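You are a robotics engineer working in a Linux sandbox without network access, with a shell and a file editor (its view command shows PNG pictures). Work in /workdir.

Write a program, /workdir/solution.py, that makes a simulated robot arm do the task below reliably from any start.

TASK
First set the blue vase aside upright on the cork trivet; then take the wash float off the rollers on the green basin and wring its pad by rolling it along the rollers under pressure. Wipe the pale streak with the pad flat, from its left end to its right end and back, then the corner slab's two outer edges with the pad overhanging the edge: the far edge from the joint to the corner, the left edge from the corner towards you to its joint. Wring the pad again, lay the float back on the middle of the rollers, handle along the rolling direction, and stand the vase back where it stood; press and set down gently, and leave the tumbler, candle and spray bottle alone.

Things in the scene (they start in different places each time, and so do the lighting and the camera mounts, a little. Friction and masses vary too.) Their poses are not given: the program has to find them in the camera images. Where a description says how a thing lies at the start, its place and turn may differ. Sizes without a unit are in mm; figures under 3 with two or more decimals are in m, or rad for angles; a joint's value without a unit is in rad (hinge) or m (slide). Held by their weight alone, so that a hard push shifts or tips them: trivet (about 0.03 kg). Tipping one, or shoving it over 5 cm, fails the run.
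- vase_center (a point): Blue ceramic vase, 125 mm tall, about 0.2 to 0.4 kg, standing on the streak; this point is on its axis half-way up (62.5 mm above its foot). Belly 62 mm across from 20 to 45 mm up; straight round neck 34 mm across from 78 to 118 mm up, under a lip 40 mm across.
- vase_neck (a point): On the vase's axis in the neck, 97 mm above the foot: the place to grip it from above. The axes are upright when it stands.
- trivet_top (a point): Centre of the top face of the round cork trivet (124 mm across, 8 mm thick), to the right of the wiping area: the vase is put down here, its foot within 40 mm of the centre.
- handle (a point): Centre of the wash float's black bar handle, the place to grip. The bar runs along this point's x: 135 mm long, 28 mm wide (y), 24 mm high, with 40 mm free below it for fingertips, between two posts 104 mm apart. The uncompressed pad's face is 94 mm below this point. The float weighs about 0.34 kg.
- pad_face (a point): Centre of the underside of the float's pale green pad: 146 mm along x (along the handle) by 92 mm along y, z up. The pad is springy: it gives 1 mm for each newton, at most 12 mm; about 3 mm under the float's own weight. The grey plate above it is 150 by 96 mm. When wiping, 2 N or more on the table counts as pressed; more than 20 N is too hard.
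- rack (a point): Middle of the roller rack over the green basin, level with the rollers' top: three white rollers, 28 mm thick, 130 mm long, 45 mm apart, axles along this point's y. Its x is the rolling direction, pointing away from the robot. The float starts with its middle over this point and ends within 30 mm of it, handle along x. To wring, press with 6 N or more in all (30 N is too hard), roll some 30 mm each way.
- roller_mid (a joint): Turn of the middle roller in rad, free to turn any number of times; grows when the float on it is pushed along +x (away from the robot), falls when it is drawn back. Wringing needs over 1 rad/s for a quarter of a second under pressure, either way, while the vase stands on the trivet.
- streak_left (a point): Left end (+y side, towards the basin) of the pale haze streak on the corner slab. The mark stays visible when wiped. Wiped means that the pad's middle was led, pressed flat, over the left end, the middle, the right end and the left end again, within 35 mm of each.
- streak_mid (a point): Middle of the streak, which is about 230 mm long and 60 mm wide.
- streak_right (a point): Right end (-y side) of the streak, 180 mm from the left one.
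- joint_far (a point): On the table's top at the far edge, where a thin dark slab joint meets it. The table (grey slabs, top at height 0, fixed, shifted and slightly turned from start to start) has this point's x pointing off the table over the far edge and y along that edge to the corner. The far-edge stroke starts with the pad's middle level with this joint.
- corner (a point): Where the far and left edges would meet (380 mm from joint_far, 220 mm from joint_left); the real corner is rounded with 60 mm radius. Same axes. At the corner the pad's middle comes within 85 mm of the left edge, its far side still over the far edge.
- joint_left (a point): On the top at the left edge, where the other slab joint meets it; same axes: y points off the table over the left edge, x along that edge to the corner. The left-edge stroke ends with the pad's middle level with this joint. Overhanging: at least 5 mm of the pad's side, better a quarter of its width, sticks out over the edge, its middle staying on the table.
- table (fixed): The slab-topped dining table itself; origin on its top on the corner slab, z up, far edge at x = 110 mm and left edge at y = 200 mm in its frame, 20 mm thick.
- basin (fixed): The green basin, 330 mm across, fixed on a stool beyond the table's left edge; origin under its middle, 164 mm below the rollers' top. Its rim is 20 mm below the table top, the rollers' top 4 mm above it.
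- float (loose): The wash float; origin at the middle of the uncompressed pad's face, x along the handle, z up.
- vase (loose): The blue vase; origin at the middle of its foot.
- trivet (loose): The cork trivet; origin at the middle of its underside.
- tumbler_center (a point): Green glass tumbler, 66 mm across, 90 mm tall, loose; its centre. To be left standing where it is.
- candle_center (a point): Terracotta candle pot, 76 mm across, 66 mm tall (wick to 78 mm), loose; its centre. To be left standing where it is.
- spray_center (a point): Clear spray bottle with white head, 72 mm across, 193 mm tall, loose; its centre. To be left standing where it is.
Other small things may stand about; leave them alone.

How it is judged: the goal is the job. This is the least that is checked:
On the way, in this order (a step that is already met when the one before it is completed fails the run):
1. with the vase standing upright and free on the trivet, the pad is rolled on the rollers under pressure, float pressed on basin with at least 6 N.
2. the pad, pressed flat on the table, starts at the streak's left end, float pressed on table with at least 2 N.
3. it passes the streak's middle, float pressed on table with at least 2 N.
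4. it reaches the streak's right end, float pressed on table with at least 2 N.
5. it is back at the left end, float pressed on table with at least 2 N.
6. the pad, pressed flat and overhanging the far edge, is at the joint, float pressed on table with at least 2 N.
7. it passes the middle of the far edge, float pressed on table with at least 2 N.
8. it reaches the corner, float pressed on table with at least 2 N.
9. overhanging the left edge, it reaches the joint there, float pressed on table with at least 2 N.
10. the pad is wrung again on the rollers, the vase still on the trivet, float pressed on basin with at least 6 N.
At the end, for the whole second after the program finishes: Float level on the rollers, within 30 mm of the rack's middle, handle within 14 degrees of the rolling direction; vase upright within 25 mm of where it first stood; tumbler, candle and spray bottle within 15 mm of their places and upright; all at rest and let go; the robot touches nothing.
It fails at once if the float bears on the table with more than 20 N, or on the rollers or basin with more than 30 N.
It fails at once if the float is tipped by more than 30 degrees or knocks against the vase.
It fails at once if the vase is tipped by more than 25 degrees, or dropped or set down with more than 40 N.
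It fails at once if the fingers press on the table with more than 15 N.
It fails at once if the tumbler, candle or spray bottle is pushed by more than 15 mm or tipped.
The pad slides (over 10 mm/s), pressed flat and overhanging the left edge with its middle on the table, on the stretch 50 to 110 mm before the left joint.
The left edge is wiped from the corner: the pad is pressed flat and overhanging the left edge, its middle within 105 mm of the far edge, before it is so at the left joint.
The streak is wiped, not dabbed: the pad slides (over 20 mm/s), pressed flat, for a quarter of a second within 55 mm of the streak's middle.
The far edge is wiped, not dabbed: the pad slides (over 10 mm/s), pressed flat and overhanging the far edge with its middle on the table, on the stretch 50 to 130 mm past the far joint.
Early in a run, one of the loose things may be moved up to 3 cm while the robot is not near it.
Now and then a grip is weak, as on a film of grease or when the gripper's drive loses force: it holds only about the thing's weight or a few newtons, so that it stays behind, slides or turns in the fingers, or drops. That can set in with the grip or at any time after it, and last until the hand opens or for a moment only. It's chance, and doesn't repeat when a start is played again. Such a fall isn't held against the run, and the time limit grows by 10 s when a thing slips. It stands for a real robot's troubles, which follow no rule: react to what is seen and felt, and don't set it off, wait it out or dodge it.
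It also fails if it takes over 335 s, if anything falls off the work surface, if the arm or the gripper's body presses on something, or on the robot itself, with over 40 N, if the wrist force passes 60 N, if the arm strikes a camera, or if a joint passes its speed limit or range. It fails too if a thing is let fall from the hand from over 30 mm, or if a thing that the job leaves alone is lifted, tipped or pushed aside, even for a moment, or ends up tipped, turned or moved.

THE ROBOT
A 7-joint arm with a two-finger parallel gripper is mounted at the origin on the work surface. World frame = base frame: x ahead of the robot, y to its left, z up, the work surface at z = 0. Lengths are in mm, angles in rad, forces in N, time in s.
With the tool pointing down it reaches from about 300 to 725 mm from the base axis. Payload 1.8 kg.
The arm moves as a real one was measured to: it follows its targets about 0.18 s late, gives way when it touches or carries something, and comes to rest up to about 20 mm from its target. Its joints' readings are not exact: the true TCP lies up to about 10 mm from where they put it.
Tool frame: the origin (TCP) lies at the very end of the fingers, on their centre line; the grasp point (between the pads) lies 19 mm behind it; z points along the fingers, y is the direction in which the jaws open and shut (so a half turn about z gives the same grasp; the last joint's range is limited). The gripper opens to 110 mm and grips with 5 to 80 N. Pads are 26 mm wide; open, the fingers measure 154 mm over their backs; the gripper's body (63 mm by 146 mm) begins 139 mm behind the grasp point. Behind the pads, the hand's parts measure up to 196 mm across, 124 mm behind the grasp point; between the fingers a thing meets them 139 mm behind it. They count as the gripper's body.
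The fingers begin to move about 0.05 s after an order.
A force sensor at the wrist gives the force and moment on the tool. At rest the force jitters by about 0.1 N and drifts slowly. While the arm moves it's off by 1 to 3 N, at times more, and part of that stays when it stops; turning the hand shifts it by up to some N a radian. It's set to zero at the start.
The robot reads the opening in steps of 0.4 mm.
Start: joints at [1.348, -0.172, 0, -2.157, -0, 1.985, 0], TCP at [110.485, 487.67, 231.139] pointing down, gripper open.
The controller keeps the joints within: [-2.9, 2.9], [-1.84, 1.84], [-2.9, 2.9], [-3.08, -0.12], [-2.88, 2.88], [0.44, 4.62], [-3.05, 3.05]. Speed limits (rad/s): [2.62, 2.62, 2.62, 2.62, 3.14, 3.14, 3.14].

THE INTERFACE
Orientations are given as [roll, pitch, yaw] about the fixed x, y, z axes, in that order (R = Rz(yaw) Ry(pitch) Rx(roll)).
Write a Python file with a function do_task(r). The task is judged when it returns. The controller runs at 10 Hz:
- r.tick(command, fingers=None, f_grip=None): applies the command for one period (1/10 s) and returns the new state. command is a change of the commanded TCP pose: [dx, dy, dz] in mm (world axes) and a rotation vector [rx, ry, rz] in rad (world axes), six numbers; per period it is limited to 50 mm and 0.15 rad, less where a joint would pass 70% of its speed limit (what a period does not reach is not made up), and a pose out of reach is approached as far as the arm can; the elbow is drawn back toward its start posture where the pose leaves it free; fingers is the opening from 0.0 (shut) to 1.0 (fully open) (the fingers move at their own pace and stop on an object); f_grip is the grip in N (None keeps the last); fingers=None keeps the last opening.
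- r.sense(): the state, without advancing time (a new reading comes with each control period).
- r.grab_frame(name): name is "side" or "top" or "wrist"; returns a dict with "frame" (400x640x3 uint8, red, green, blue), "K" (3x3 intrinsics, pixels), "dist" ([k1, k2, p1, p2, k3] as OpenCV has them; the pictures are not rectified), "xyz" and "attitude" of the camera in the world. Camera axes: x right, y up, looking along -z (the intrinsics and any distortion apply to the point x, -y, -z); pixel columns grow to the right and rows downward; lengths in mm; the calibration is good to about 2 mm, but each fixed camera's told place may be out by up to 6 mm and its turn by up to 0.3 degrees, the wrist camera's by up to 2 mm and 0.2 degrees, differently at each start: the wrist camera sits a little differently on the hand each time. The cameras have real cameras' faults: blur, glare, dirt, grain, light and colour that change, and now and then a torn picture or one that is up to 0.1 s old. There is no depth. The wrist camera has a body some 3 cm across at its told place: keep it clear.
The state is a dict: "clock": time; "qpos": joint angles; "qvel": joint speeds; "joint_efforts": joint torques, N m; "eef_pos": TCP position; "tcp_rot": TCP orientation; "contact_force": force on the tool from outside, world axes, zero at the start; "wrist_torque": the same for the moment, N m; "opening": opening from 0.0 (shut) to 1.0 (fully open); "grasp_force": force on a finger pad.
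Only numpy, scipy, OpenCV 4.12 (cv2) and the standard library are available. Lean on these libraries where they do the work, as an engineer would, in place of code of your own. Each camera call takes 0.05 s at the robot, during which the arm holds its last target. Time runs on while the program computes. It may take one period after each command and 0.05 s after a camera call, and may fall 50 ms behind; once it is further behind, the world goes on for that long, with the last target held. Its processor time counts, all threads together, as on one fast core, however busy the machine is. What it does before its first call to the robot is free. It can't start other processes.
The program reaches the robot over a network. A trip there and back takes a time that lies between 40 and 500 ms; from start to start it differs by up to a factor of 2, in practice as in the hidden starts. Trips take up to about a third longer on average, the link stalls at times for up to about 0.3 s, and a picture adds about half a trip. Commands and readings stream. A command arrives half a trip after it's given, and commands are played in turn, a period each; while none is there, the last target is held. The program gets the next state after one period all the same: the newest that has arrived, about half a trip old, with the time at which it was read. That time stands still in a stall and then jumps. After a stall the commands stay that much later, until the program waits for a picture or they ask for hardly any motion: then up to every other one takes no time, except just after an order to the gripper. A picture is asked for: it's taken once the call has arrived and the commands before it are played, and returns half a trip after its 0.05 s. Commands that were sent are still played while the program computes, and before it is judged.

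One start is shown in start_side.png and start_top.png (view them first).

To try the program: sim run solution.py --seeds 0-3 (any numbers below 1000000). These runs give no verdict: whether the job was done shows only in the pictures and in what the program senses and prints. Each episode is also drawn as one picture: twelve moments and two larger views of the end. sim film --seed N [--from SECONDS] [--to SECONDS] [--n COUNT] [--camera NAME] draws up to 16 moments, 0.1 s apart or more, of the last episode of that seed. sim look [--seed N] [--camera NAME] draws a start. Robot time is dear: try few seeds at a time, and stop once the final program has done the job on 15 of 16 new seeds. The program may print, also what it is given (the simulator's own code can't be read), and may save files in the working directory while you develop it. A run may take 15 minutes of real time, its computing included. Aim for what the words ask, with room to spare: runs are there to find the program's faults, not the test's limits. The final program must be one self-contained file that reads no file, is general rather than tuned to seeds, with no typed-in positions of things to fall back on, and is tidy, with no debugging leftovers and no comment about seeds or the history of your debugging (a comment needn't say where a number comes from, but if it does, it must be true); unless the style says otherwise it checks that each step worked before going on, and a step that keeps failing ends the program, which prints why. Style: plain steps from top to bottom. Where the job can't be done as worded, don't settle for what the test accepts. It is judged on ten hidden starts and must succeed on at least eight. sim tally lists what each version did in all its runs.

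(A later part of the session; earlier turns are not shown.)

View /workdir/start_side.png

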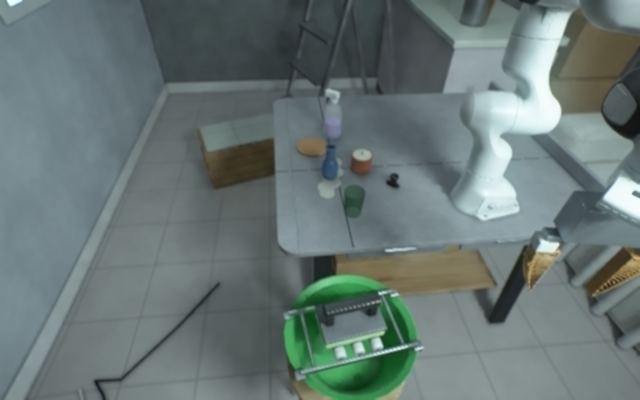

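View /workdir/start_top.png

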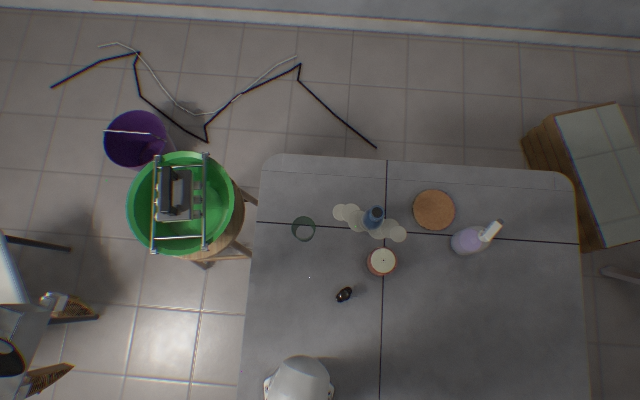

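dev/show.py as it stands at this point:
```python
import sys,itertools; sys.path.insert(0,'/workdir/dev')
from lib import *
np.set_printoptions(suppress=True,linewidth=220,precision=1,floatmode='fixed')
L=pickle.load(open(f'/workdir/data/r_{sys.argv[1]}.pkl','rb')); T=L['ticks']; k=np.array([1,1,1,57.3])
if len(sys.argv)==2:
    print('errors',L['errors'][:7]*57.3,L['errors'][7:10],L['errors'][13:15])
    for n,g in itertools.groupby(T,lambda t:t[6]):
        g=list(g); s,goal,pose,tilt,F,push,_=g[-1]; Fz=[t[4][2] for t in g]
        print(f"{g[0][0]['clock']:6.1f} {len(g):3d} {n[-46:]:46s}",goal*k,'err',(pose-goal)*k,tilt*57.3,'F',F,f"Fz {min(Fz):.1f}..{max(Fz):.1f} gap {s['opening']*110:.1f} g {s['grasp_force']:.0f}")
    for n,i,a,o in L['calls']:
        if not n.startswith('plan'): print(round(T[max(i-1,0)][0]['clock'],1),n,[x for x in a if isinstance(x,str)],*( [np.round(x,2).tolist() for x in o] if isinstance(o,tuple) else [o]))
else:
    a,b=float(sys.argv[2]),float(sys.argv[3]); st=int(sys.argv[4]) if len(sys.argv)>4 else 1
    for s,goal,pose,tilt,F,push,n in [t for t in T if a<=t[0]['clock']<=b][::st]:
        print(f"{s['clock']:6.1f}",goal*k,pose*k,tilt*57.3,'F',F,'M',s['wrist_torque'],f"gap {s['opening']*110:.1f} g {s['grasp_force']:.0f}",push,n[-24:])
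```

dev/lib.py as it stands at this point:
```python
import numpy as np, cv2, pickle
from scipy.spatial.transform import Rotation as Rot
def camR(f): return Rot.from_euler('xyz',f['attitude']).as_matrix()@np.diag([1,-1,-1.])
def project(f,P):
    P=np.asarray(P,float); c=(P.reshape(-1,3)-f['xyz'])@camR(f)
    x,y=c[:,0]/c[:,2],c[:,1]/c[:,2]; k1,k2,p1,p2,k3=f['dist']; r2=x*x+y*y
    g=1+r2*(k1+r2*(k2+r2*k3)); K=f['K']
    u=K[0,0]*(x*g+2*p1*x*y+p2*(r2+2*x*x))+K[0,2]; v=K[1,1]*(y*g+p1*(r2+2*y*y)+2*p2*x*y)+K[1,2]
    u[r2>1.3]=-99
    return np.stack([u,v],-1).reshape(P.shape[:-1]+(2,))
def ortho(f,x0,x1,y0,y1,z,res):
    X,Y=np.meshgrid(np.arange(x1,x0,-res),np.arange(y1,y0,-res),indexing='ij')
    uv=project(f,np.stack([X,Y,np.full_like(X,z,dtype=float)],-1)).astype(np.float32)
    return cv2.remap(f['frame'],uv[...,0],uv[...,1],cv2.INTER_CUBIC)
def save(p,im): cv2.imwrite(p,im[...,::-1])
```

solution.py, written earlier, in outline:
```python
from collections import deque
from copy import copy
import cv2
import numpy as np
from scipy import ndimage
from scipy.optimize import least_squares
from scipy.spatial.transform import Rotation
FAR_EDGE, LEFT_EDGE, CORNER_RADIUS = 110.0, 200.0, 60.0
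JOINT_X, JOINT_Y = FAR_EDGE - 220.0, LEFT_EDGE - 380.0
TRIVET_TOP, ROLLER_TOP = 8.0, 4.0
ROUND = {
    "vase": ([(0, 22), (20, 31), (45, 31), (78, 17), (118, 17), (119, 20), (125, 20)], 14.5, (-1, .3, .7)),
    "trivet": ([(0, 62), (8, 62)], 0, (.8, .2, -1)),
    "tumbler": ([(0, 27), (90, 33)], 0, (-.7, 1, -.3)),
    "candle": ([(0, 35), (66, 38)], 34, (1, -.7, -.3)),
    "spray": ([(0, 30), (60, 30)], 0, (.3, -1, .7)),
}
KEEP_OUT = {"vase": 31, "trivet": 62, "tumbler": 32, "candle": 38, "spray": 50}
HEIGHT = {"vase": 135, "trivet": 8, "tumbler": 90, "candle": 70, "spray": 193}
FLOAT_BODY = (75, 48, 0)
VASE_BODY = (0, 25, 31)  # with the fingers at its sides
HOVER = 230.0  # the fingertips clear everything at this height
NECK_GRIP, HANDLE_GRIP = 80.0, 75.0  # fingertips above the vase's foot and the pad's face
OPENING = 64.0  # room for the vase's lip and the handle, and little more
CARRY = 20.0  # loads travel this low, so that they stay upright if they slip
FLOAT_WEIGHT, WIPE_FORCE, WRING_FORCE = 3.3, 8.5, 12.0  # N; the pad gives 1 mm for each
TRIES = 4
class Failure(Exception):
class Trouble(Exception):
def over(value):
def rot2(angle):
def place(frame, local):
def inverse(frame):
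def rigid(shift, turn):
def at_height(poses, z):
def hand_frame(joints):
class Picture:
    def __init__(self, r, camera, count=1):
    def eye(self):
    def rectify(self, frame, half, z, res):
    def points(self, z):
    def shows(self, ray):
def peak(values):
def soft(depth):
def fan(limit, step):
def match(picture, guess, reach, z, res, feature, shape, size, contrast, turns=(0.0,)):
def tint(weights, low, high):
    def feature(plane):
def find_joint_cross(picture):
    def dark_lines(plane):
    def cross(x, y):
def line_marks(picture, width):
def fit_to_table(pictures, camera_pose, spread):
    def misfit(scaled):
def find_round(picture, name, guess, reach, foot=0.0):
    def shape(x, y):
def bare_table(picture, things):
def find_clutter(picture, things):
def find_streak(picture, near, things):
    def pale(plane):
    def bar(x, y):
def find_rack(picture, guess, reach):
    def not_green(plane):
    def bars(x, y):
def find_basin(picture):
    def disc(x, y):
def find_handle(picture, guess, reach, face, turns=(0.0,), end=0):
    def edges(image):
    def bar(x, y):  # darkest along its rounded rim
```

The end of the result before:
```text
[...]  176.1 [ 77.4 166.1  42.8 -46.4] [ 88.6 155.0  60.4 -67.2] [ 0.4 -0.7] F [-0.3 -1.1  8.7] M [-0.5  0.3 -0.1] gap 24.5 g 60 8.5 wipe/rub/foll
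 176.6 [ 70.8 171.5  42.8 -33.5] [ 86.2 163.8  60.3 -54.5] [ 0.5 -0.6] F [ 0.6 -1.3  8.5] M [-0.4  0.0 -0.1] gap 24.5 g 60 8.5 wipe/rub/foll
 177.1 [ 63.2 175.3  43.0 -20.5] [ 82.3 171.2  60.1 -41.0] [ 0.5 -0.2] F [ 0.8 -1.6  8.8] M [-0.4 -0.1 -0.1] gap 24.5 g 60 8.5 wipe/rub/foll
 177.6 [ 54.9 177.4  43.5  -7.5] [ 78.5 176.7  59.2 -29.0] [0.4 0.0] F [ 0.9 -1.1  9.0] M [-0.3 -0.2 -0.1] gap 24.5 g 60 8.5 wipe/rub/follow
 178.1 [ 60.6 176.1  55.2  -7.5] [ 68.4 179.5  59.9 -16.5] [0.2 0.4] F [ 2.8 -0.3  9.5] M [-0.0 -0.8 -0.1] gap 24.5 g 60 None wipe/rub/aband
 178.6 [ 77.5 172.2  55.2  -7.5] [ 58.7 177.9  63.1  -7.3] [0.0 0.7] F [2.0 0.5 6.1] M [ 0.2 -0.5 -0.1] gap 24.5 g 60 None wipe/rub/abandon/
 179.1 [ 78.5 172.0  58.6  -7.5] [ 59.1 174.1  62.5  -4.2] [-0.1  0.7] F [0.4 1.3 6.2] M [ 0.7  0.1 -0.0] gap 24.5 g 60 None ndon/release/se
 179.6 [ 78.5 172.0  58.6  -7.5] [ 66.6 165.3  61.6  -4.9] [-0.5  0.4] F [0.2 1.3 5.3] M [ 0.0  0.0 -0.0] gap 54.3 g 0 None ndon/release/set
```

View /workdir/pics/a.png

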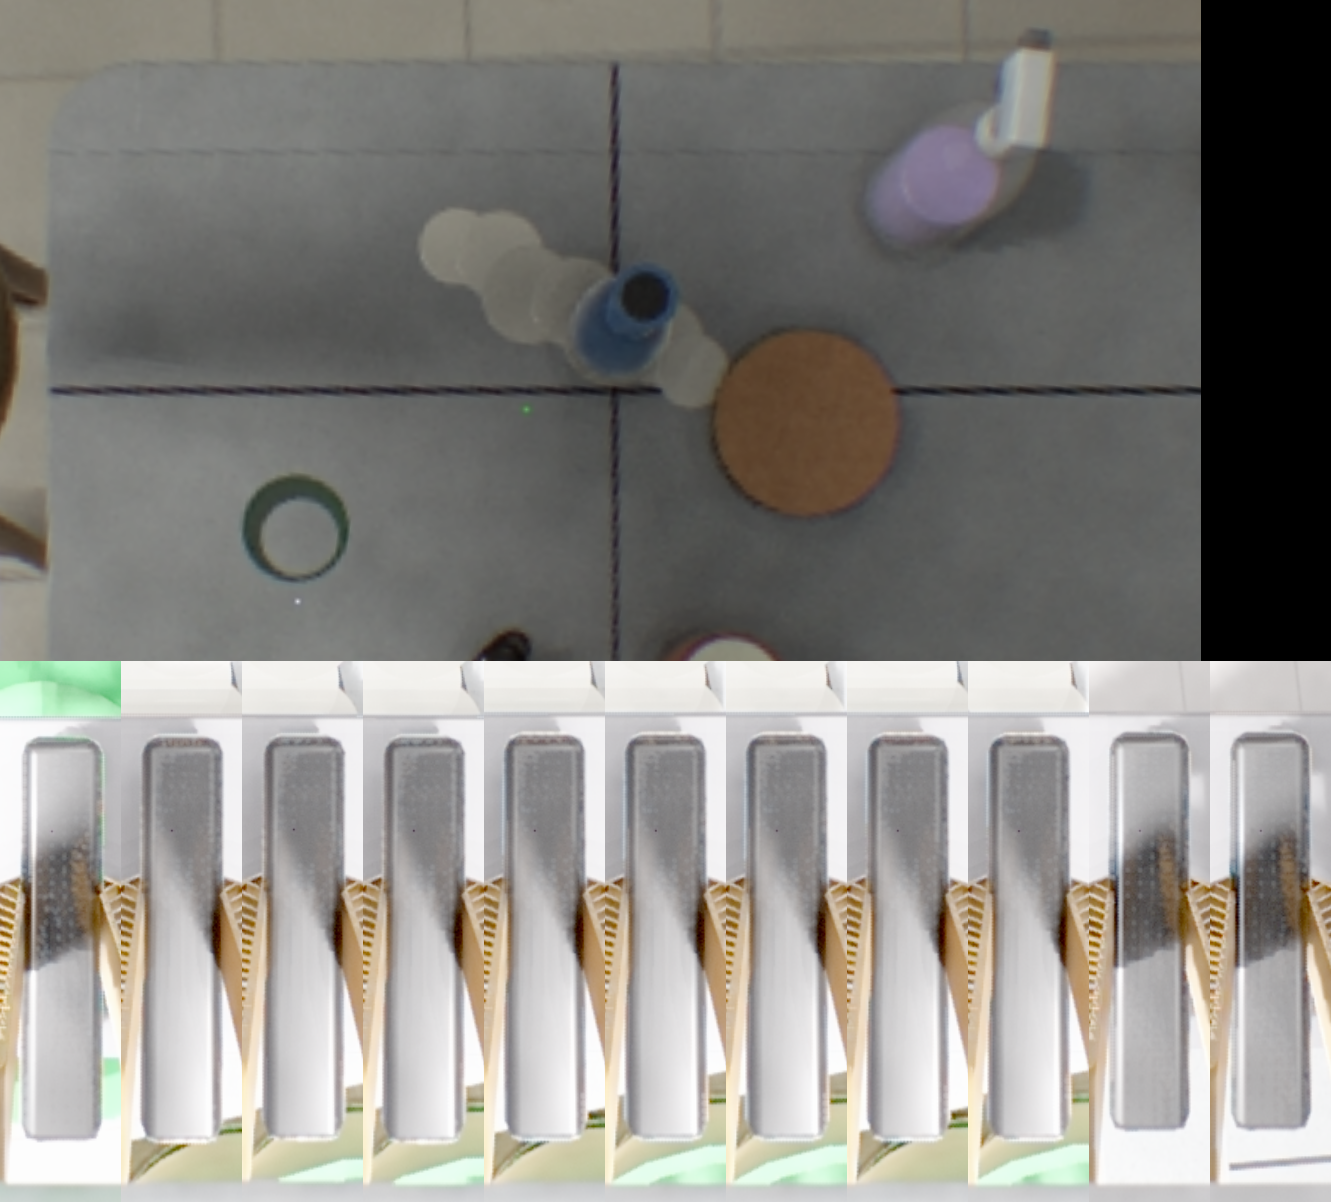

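```bash
cd /workdir; python3 dev/show.py 5e81f7 131.8 133.8 | cut -c1-150; echo; python3 dev/show.py 5e81f7 154.8 157.2 | cut -c1-150; echo; python3 dev/show.py 5e81f7 255.2 257 | cut -c1-150;  echo; python3 dev/show.py 5e81f7 168 172 2| cut -c1-150; python3 dev/show.py e3c300 | grep -E "take_float/grasp|errors|wipe/rub/(press|follow)" | cut -c1-170
```

```text
 131.9 [ -65.4   74.4   71.7 -102.8] [ -68.2   73.5   72.6 -102.9] [ 0.1 -0.2] F [0.0 0.2 3.5] M [-0.0 -0.1 -0.0] gap 64.1 g 0 None /take_float/grasp/
 132.0 [ -65.4   74.4   71.7 -102.8] [ -67.8   73.6   72.4 -102.9] [ 0.1 -0.1] F [-0.0  0.1 -0.0] M [-0.0 -0.1 -0.0] gap 64.1 g 0 None _float/grasp/se
 132.1 [ -65.4   74.4   71.7 -102.8] [ -67.4   73.7   72.2 -102.9] [ 0.1 -0.1] F [ 0.0  0.1 -0.0] M [-0.0 -0.1 -0.0] gap 64.1 g 0 None _float/grasp/se
 132.2 [ -65.4   74.4   71.7 -102.8] [ -66.8   73.7   72.0 -102.9] [ 0.1 -0.1] F [ 0.1  0.2 -0.0] M [-0.0 -0.1 -0.0] gap 64.1 g 0 None _float/grasp/se
 132.3 [ -65.4   74.4   71.7 -102.8] [ -66.1   73.9   71.8 -102.9] [ 0.1 -0.1] F [ 0.1  0.1 -0.0] M [-0.0 -0.1 -0.0] gap 64.1 g 0 None _float/grasp/se
 132.4 [ -65.4   74.4   71.7 -102.8] [ -65.6   73.9   71.6 -102.9] [ 0.1 -0.1] F [ 0.1  0.1 -0.0] M [-0.0 -0.1 -0.0] gap 61.0 g 0 None _float/grasp/se
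 132.5 [ -65.4   74.4   71.7 -102.8] [ -65.1   74.0   71.5 -102.9] [ 0.1 -0.1] F [-0.8  0.0  0.0] M [ 0.2  1.0 -0.0] gap 25.6 g 50 None _float/grasp/s
 132.6 [ -65.4   74.4   71.7 -102.8] [ -65.0   74.0   71.3 -102.9] [ 0.1 -0.1] F [-0.9 -0.0  0.1] M [-0.1  0.0 -0.0] gap 25.6 g 60 None _float/grasp/s
 132.7 [ -65.4   74.4   71.7 -102.8] [ -65.0   74.0   71.2 -102.9] [ 0.1 -0.1] F [-1.1 -0.0  0.2] M [-0.1  0.1 -0.0] gap 25.6 g 60 None _float/grasp/s
 133.5 [ -65.4   74.4   71.9 -102.8] [ -65.0   74.1   71.2 -102.9] [ 0.1 -0.1] F [-0.7 -0.3  0.4] M [-0.2  0.1 -0.1] gap 25.6 g 60 None at/lift/to_hei
 133.6 [ -65.4   74.4   72.6 -102.8] [ -65.0   74.1   71.2 -102.9] [ 0.1 -0.1] F [-0.7 -0.3  0.5] M [-0.2  0.1 -0.1] gap 25.6 g 60 None at/lift/to_hei
 133.7 [ -65.4   74.4   74.2 -102.8] [ -65.0   74.1   71.2 -102.9] [ 0.1 -0.1] F [-0.7 -0.3  0.5] M [-0.2  0.1 -0.1] gap 25.6 g 60 None at/lift/to_hei
 133.8 [ -65.4   74.4   77.0 -102.8] [ -65.0   74.1   71.2 -102.9] [ 0.1 -0.1] F [-0.7 -0.3  0.5] M [-0.2  0.1 -0.0] gap 25.6 g 60 None at/lift/to_hei

 154.8 [ -63.7   75.3   71.7 -102.8] [ -66.5   74.1   73.0 -102.8] [ 0.1 -0.2] F [0.0 0.2 3.4] M [-0.0 -0.1 -0.0] gap 64.1 g 0 None /take_float/grasp/
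 155.0 [ -63.7   75.3   71.7 -102.8] [ -65.6   74.2   72.5 -102.8] [ 0.1 -0.2] F [0.0 0.0 0.1] M [-0.0 -0.1 -0.0] gap 64.1 g 0 None _float/grasp/set_f
 155.1 [ -63.7   75.3   71.7 -102.8] [ -65.1   74.3   72.2 -102.8] [ 0.1 -0.1] F [0.0 0.0 0.0] M [-0.0 -0.1 -0.0] gap 64.1 g 0 None _float/grasp/set_f
 155.2 [ -63.7   75.3   71.7 -102.8] [ -64.6   74.4   72.0 -102.8] [ 0.1 -0.1] F [-0.0  0.1  0.1] M [-0.0 -0.1 -0.0] gap 64.1 g 0 None _float/grasp/se
 155.3 [ -63.7   75.3   71.7 -102.8] [ -64.0   74.4   71.8 -102.8] [ 0.1 -0.1] F [0.1 0.1 0.1] M [-0.0 -0.1 -0.0] gap 64.1 g 0 None _float/grasp/set_f
 155.4 [ -63.7   75.3   71.7 -102.8] [ -63.5   74.5   71.6 -102.8] [ 0.1 -0.1] F [0.0 0.1 0.0] M [-0.0 -0.1 -0.0] gap 57.1 g 0 None _float/grasp/set_f
 155.5 [ -63.7   75.3   71.7 -102.8] [ -63.1   74.6   71.3 -102.8] [ 0.0 -0.1] F [ 0.2 -0.1  0.2] M [-0.3 -0.2 -0.0] gap 25.6 g 60 None _float/grasp/s
 155.6 [ -63.7   75.3   71.7 -102.8] [ -63.0   74.6   71.2 -102.8] [ 0.0 -0.1] F [ 0.0 -0.1  0.3] M [-0.1 -0.0 -0.0] gap 25.6 g 60 None _float/grasp/s
 155.7 [ -63.7   75.3   71.7 -102.8] [ -63.0   74.6   71.2 -102.8] [ 0.0 -0.1] F [-0.3 -0.1  0.4] M [ 0.1  0.3 -0.0] gap 24.9 g 61 None _float/grasp/s
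 155.7 [ -63.7   75.3   71.7 -102.8] [ -63.0   74.6   71.2 -102.8] [ 0.0 -0.1] F [-0.6 -0.1  0.5] M [ 0.1  0.3 -0.0] gap 24.9 g 61 None _float/grasp/s
 155.9 [ -63.7   75.3   71.7 -102.8] [ -63.1   74.7   71.0 -102.8] [ 0.0 -0.1] F [-0.9 -0.1  0.4] M [-0.2  0.2  0.0] gap 24.9 g 53 None _float/grasp/s
 156.6 [ -63.7   75.3   71.9 -102.8] [ -63.1   74.7   71.0 -102.8] [ 0.0 -0.1] F [-0.8 -0.4  0.4] M [-0.2  0.2 -0.0] gap 24.9 g 53 None at/lift/to_hei
 156.7 [ -63.7   75.3   72.6 -102.8] [ -63.1   74.7   71.0 -102.8] [ 0.0 -0.1] F [-0.8 -0.5  0.4] M [-0.2  0.2 -0.0] gap 24.9 g 53 None at/lift/to_hei
 156.8 [ -63.7   75.3   74.2 -102.8] [ -63.1   74.7   71.0 -102.8] [ 0.0 -0.1] F [-0.8 -0.5  0.4] M [-0.2  0.2 -0.0] gap 24.9 g 53 None at/lift/to_hei
 156.9 [ -63.7   75.3   77.0 -102.8] [ -63.1   74.7   71.0 -102.8] [ 0.0 -0.1] F [-0.8 -0.6  0.4] M [-0.2  0.2 -0.0] gap 24.9 g 53 None at/lift/to_hei
 157.0 [ -63.7   75.3   80.6 -102.8] [ -63.1   74.7   71.0 -102.8] [ 0.0 -0.1] F [-0.9 -0.5  0.4] M [-0.2  0.2 -0.0] gap 24.9 g 53 None at/lift/to_hei
 157.1 [ -63.7   75.3   84.8 -102.8] [ -63.1   74.7   71.0 -102.8] [ 0.0 -0.1] F [-0.9 -0.6  0.4] M [-0.2  0.2 -0.0] gap 24.9 g 53 None at/lift/to_hei
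 157.2 [ -63.7   75.3   89.1 -102.8] [ -63.0   74.7   71.1 -102.8] [ 0.0 -0.1] F [-1.0 -0.6  0.4] M [-0.3  0.3 -0.0] gap 24.9 g 53 None at/lift/to_hei

 255.2 [  22.9 -391.0   88.0    3.7] [  22.1 -390.5   88.5    3.7] [-0.1 -0.1] F [ 0.3 -0.0  3.5] M [0.0 0.0 0.0] gap 64.1 g 0 None move_vase/grasp/se
 255.3 [  22.9 -391.0   88.0    3.7] [  22.5 -390.8   88.0    3.7] [-0.1 -0.1] F [ 0.3 -0.0  3.5] M [0.0 0.0 0.0] gap 64.1 g 0 None move_vase/grasp/se
 255.4 [  22.9 -391.0   88.0    3.7] [  22.8 -391.0   87.6    3.7] [-0.1 -0.1] F [ 0.0 -0.0  0.0] M [ 0.0  0.0 -0.0] gap 64.1 g 0 None e_vase/grasp/se
 255.5 [  22.9 -391.0   88.0    3.7] [  23.0 -391.2   87.5    3.7] [-0.1 -0.1] F [ 0.1 -0.0 -0.0] M [ 0.0  0.0 -0.0] gap 64.1 g 0 None e_vase/grasp/se
 255.6 [  22.9 -391.0   88.0    3.7] [  23.4 -391.5   87.3    3.7] [-0.1 -0.1] F [ 0.0 -0.0  0.0] M [0.0 0.0 0.0] gap 64.1 g 0 None e_vase/grasp/set_f
 255.7 [  22.9 -391.0   88.0    3.7] [  23.5 -391.6   87.3    3.7] [-0.1 -0.1] F [ 0.0 -0.0 -0.0] M [0.0 0.0 0.0] gap 64.1 g 0 None e_vase/grasp/set_f
 255.8 [  22.9 -391.0   88.0    3.7] [  23.6 -391.6   87.4    3.7] [-0.1 -0.1] F [ 0.1  0.0 -0.1] M [ 0.0  0.0 -0.0] gap 57.1 g 0 None e_vase/grasp/se
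 255.9 [  22.9 -391.0   88.0    3.7] [  23.8 -391.7   87.4    3.7] [-0.1 -0.1] F [ 0.2 -0.0 -0.4] M [-0.1 -0.1 -0.0] gap 31.5 g 29 None e_vase/grasp/s
 256.0 [  22.9 -391.0   88.0    3.7] [  23.8 -391.6   87.3    3.7] [-0.1 -0.1] F [ 0.2 -0.0 -0.4] M [-0.0  0.0 -0.0] gap 31.5 g 29 None e_vase/grasp/s
 256.1 [  22.9 -391.0   88.0    3.7] [  23.8 -391.6   87.3    3.7] [-0.1 -0.1] F [ 0.2  0.1 -0.4] M [0.0 0.0 0.0] gap 31.5 g 29 None e_vase/grasp/set_
 256.2 [  22.9 -391.0   88.1    3.7] [  23.9 -391.6   87.3    3.7] [-0.1 -0.1] F [ 0.1  0.0 -0.4] M [0.0 0.0 0.0] gap 31.5 g 29 None se/lift/to_height
 256.3 [  22.9 -391.0   88.7    3.7] [  23.9 -391.6   87.3    3.7] [-0.1 -0.1] F [-0.0  0.1 -0.1] M [ 0.0  0.0 -0.0] gap 31.5 g 29 None se/lift/to_hei
 256.4 [  22.9 -391.0   90.1    3.7] [  23.9 -391.6   87.3    3.7] [-0.1 -0.1] F [-0.1  0.1 -0.0] M [0.0 0.0 0.0] gap 31.5 g 29 None se/lift/to_height
 256.5 [  22.9 -391.0   92.5    3.7] [  23.9 -391.6   87.3    3.7] [-0.1 -0.1] F [-0.1  0.1 -0.0] M [0.0 0.0 0.0] gap 31.5 g 29 None se/lift/to_height
 256.6 [  22.9 -391.0   95.5    3.7] [  23.9 -391.6   87.3    3.7] [-0.1 -0.1] F [-0.1  0.2 -0.0] M [0.0 0.0 0.0] gap 31.5 g 29 None se/lift/to_height
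 256.6 [  22.9 -391.0   98.5    3.7] [  23.9 -391.7   87.3    3.7] [-0.1 -0.1] F [-0.1  0.1 -0.0] M [ 0.0  0.0 -0.0] gap 31.5 g 29 None se/lift/to_hei
 256.8 [  22.9 -391.0  100.9    3.7] [  23.9 -391.7   87.4    3.7] [-0.1 -0.1] F [-0.1  0.1 -0.2] M [0.0 0.1 0.0] gap 31.5 g 29 None se/lift/to_height
 256.9 [  22.9 -391.0  102.3    3.7] [  23.9 -391.7   87.4    3.7] [-0.1 -0.1] F [-0.2  0.1 -0.4] M [0.0 0.1 0.0] gap 31.5 g 29 None se/lift/to_height
 257.0 [  22.9 -391.0  102.9    3.7] [  24.0 -391.7   87.4    3.7] [-0.1 -0.1] F [-0.1  0.0 -0.8] M [0.0 0.1 0.0] gap 31.5 g 29 None se/lift/to_height

 168.0 [  88.0 -177.1   47.2  -90.0] [  87.3 -179.1   65.5  -89.4] [ 0.1 -0.0] F [-2.8  1.9  8.7] M [ 0.6  0.9 -0.0] gap 24.9 g 53 8.5 wipe/rub/follow
 168.1 [  88.0 -169.9   47.4  -90.0] [  87.4 -179.3   65.2  -89.3] [ 0.1 -0.0] F [-2.7  2.0  8.8] M [ 0.6  0.9 -0.0] gap 24.9 g 53 8.5 wipe/rub/follow
 168.4 [  88.0 -160.1   47.5  -90.0] [  87.5 -179.4   64.7  -89.3] [ 0.0 -0.1] F [-2.7  1.9  8.9] M [ 0.5  0.9 -0.0] gap 24.9 g 53 8.5 wipe/rub/follow
 168.6 [  88.0 -150.1   47.7  -90.0] [  87.6 -179.4   64.5  -89.1] [-0.1 -0.1] F [-2.9  1.2  8.9] M [ 0.2  1.0 -0.1] gap 24.9 g 53 8.5 wipe/rub/follow
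 168.7 [  88.0 -140.1   47.9  -90.0] [  87.9 -179.0   63.9  -89.2] [-0.4 -0.1] F [-3.1 -0.3  8.8] M [-0.4  1.0 -0.0] gap 24.9 g 53 8.5 wipe/rub/follow
 169.0 [  88.0 -130.2   48.0  -90.0] [  91.9 -173.7   63.1  -89.4] [-0.8 -0.5] F [-2.6 -1.8  8.6] M [-0.9  0.5 -0.0] gap 24.9 g 53 8.5 wipe/rub/follow
 169.2 [  88.0 -120.2   47.9  -90.0] [  95.1 -166.0   62.9  -89.6] [-0.9 -0.8] F [-1.4 -2.6  8.4] M [-0.9  0.3 -0.0] gap 24.9 g 53 8.5 wipe/rub/follow
 169.4 [  88.0 -110.2   47.9  -90.0] [  97.8 -154.9   62.0  -89.8] [-0.9 -0.9] F [-0.6 -2.7  8.3] M [-0.9  0.2 -0.0] gap 24.9 g 53 8.5 wipe/rub/follow
 169.6 [  88.0 -100.3   47.6  -90.0] [  98.8 -144.8   61.4  -89.9] [-0.8 -0.9] F [-0.4 -2.7  8.2] M [-0.9  0.1 -0.0] gap 24.9 g 53 8.5 wipe/rub/follow
 169.8 [ 88.0 -90.3  47.5 -90.0] [  98.2 -136.3   61.6  -90.0] [-0.7 -0.9] F [-0.0 -2.6  8.2] M [-0.9 -0.1 -0.0] gap 24.9 g 53 8.5 wipe/rub/follow
 169.9 [ 88.0 -80.3  47.3 -90.0] [  96.8 -127.2   61.7  -90.0] [-0.6 -0.9] F [ 0.2 -2.7  8.1] M [-0.9 -0.2 -0.0] gap 24.9 g 53 8.5 wipe/rub/follow
 170.2 [ 88.0 -70.4  47.0 -90.0] [  94.0 -115.3   61.6  -90.0] [-0.5 -0.7] F [ 0.5 -2.7  7.9] M [-0.9 -0.2 -0.0] gap 24.9 g 53 8.5 wipe/rub/follow
 170.4 [ 88.0 -60.4  46.8 -90.0] [  91.7 -106.3   61.6  -90.0] [-0.4 -0.6] F [ 0.7 -2.5  8.1] M [-0.9 -0.2 -0.0] gap 24.9 g 53 8.5 wipe/rub/follow
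 170.6 [ 88.0 -50.4  46.6 -90.0] [ 89.4 -95.6  61.4 -90.0] [-0.2 -0.4] F [ 0.6 -2.7  7.9] M [-0.9 -0.2 -0.0] gap 24.9 g 53 8.5 wipe/rub/follow
 170.8 [ 88.0 -40.5  46.0 -90.0] [ 88.0 -86.8  61.3 -90.0] [-0.2 -0.2] F [ 0.6 -2.8  7.7] M [-0.9 -0.1 -0.0] gap 24.9 g 53 8.5 wipe/rub/follow
 171.0 [ 88.0 -30.5  45.8 -90.0] [ 87.2 -76.6  61.1 -90.0] [-0.1 -0.1] F [ 0.5 -2.8  8.0] M [-1.0 -0.1 -0.0] gap 24.9 g 53 8.5 wipe/rub/follow
 171.2 [ 88.0 -20.5  45.8 -90.0] [ 87.0 -64.7  60.8 -90.0] [-0.0 -0.0] F [-0.1 -2.7  8.4] M [-1.0 -0.1 -0.0] gap 24.9 g 53 8.5 wipe/rub/follow
 171.4 [ 88.0 -10.6  45.8 -90.0] [ 87.2 -56.4  60.5 -90.1] [0.0 0.0] F [-0.3 -2.7  8.6] M [-1.0 -0.0 -0.0] gap 24.5 g 60 8.5 wipe/rub/follow
 171.6 [ 88.0  -0.6  45.8 -90.0] [ 87.7 -45.5  60.4 -90.1] [0.1 0.0] F [-0.2 -2.8  8.5] M [-1.0 -0.0 -0.0] gap 24.5 g 60 8.5 wipe/rub/follow
 171.8 [ 88.0   9.4  45.8 -90.0] [ 88.3 -33.9  60.4 -90.1] [0.1 0.0] F [-0.4 -2.7  8.4] M [-1.0 -0.0 -0.1] gap 24.5 g 60 8.5 wipe/rub/follow
 172.0 [ 88.0  19.3  45.8 -90.0] [ 88.6 -24.2  60.4 -90.1] [0.1 0.0] F [-0.5 -2.9  8.5] M [-1.0 -0.1 -0.0] gap 24.5 g 60 8.5 wipe/rub/follow
errors [ 0.1  0.3 -0.1 -0.1  0.5 -0.8 -1.6] [-0.1 -0.7 -0.3] [-0.1 -0.5]
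  59.0   1 wring/rub/take_float/grasp                     [-75.7 430.1 230.0   6.9] err [ 1.9  0.9 -1.3 -0.5] [-0.3  0.2] F [0.1 0.1 2.3] Fz 2.3..2.3 gap 110.0 g 0
  59.0  15 wring/rub/take_float/grasp/follow              [-33.4 434.5 140.7   4.1] err [-16.0  -5.1  25.7   0.9] [-0.6  1.0] F [ 0.3 -0.1  2.4] Fz 2.3..3.1 gap 64.1 g 0
  60.5   7 wring/rub/take_float/grasp/settle              [-33.4 434.5 140.7   4.1] err [-5.0 -1.3  3.9  0.5] [-0.3  0.4] F [-0.1  0.2  2.3] Fz 2.2..2.6 gap 64.1 g 0
  61.2  16 wring/rub/take_float/grasp/to_height/follow    [-33.4 434.5  75.7   4.1] err [ 0.7  0.9 15.5  0.2] [ 0.1 -0.0] F [0.3 0.2 2.3] Fz 2.3..2.7 gap 64.1 g 0
  62.8   6 wring/rub/take_float/grasp/settle              [-33.4 434.5  75.7   4.1] err [-0.4 -0.2  2.8  0.1] [-0.0  0.1] F [0.2 0.1 2.3] Fz 2.0..2.3 gap 64.1 g 0
  63.5   7 wring/rub/take_float/grasp/set_fingers         [-33.4 434.5  75.7   4.1] err [-0.2 -0.1  2.8  0.1] [-0.0  0.0] F [-0.1 -0.1  0.4] Fz -0.0..0.4 gap 25.6 g 60
  90.4  25 wipe/rub/press                                 [ 38.3  70.4  51.9 -83.2] err [-1.1  1.2 18.8 -0.6] [0.5 0.1] F [-2.1  0.2  6.5] Fz -0.3..6.5 gap 25.6 g 60
  93.1  43 wipe/rub/follow                                [  59.6 -108.3   51.8  -83.2] err [-2.8 23.0 17.3  0.1] [-0.0 -0.0] F [0.0 3.2 8.4] Fz 7.6..9.4 gap 25.6 g 60
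  99.3  43 wipe/rub/follow                                [ 38.3  70.4  52.2 -83.2] err [  1.7 -27.0  16.5   0.1] [-0.1  0.3] F [ 0.3 -2.7  8.6] Fz 7.9..9.4 gap 25.6 g 60
 112.3  27 wipe/rub/press                                 [  88.0 -180.0   52.7  -90.0] err [ 2.8  1.5 17.8  0.3] [0.4 0.1] F [-2.0  1.7  6.7] Fz 0.0..6.7 gap 25.6 g 60
 115.2 137 wipe/rub/follow                                [-110.0  178.0   52.3    0.0] err [24.8 -0.6 17.1  0.7] [-0.2  0.0] F [ 2.6 -0.5  8.4] Fz 7.6..10.0 gap 25.6 g 6
```

```bash
cd /workdir; cat > dev/t11.py <<'E'
import sys,glob,time; sys.path.insert(0,'/workdir/dev'); sys.path.insert(0,'/workdir')
from lib import pickle,save
from solution import *
np.set_printoptions(suppress=True,linewidth=200,precision=2)
class Fake:
    def __init__(s,f): s.f=f
    def grab_frame(s,n): return s.f
for p in sorted(glob.glob('/workdir/data/r_*')):
  L=pickle.load(open(p,'rb')); e=L['errors']; R=[]
  for c,g,pd,i,n in L['pics']:
    if not('in_hand' in n or n.endswith('stroke/look')): continue
    pic=Picture(Fake(g[0]),c); pic.pose=np.diag([1,-1,-1,1])@pd['mount']@rigid(e[7:10],e[10:13])
    o=[find_handle(pic,np.zeros(3),(18,4),-75+d,end=1) for d in(-24,-4,16)]
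    R.append((o[1][0][0],o[1][1],o[0][1]/o[1][1],o[1][1]/o[2][1]))
  if R: print(p[-10:]); print(np.array(R).T)
E
python3 dev/t11.py
```

```text
0313c7.pkl
[[-0.82 -0.93 -0.65 -0.84 -0.67  0.26 -0.69 -0.82]
 [ 0.79  0.78  0.77  0.73  0.7   0.8   0.79  0.78]
 [ 0.73  0.75  0.73  0.89  0.9   0.72  0.72  0.72]
 [ 1.57  1.67  1.59  1.46  1.46  1.56  1.52  1.61]]
0feb15.pkl
[[ 0.77  0.73  0.62 -3.95 -3.96 -4.09 -3.79 -2.32 -4.47 15.53 15.61 -1.64 -1.66 -1.99]
 [ 0.56  0.59  0.6   0.86  0.84  0.76  0.74  0.61  0.61  0.31  0.31  0.55  0.55  0.61]
 [ 0.61  0.62  0.61  0.8   0.84  0.82  0.82  0.64  0.62  1.13  1.17  0.76  0.76  0.59]
 [ 1.11  1.23  1.28  1.67  1.71  1.62  1.55  1.59  1.49  1.09  1.09  1.07  1.09  1.3 ]]
56ad34.pkl
[[-1.11 -1.11 -1.66 -1.73 -1.48 -0.98 -1.84 -1.14]
 [ 0.67  0.67  0.61  0.83  0.8   0.67  0.64  0.64]
 [ 0.59  0.62  0.72  0.91  0.95  0.63  0.72  0.67]
 [ 1.45  1.42  1.34  1.66  1.58  1.52  1.37  1.28]]
5e81f7.pkl
[[-2.64 -2.64 -2.92 -2.85 -2.71 -2.92 -2.24 -2.23 -2.22 -2.33 -2.45 -0.99 -0.99 -0.49 -1.45 -1.18]
 [ 0.76  0.76  0.74  0.77  0.79  0.79  0.78  0.79  0.79  0.77  0.76  0.76  0.77  0.69  0.74  0.77]
 [ 0.68  0.69  0.68  0.72  0.73  0.72  0.74  0.74  0.74  0.77  0.79  0.63  0.63  0.75  0.64  0.72]
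 [ 1.52  1.51  1.51  1.59  1.58  1.63  1.91  1.93  1.94  1.72  1.69  1.68  1.65  1.32  1.6   1.89]]
79396d.pkl
[[2.16 2.5  7.24 7.13 7.05 3.03 2.58 2.29]
 [0.75 0.78 0.51 0.57 0.64 0.8  0.78 0.78]
 [0.69 0.69 0.75 0.64 0.65 0.67 0.68 0.67]
 [1.37 1.42 1.2  1.23 1.5  1.42 1.39 1.35]]
7e3475.pkl
[[-0.49 -0.57 -1.26 -0.09 -1.82 -0.46 -1.67 -0.5 ]
 [ 0.63  0.64  0.64  0.69  0.67  0.64  0.68  0.64]
 [ 0.59  0.57  0.6   0.58  0.65  0.65  0.62  0.6 ]
 [ 1.17  1.22  1.2   1.34  1.5   1.28  1.47  1.2 ]]
80f8a7.pkl
[[-3.86 -3.92 -4.5  -4.17 -4.71 -3.73 -3.87 -3.9 ]
 [ 0.65  0.65  0.64  0.77  0.78  0.56  0.57  0.65]
 [ 0.46  0.52  0.57  0.78  0.81  0.75  0.74  0.52]
 [ 1.11  1.13  1.18  1.62  1.87  1.08  1.09  1.13]]
9eec3f.pkl
[[-0.58 -0.48 -0.83 -0.66 -0.47 -0.52 -0.71 -0.47]
 [ 0.65  0.61  0.64  0.7   0.72  0.61  0.61  0.6 ]
 [ 0.58  0.65  0.6   0.92  0.9   0.64  0.65  0.67]
 [ 1.21  1.14  1.22  1.7   1.69  1.18  1.24  1.11]]
c00b42.pkl
[[-3.04 -4.72 -5.55 -6.32 -5.84 -5.68 -3.76 -4.92 -4.88 -5.59 -4.96]
 [ 0.67  0.66  0.68  0.66  0.82  0.83  0.63  0.6   0.61  0.62  0.66]
 [ 0.59  0.59  0.6   0.6   0.74  0.75  0.7   0.8   0.77  0.66  0.67]
 [ 1.23  1.07  1.16  1.12  1.42  1.6   1.13  1.    1.    1.15  1.12]]
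e3c300.pkl
[[-0.1  -0.09 -0.22  0.01  0.21  0.31 -0.32 -0.07]
 [ 0.75  0.74  0.74  0.8   0.79  0.79  0.78  0.73]
 [ 0.8   0.86  0.82  0.83  0.81  0.76  0.81  0.86]
 [ 2.12  2.18  2.17  2.02  2.05  2.01  1.93  2.14]]
```

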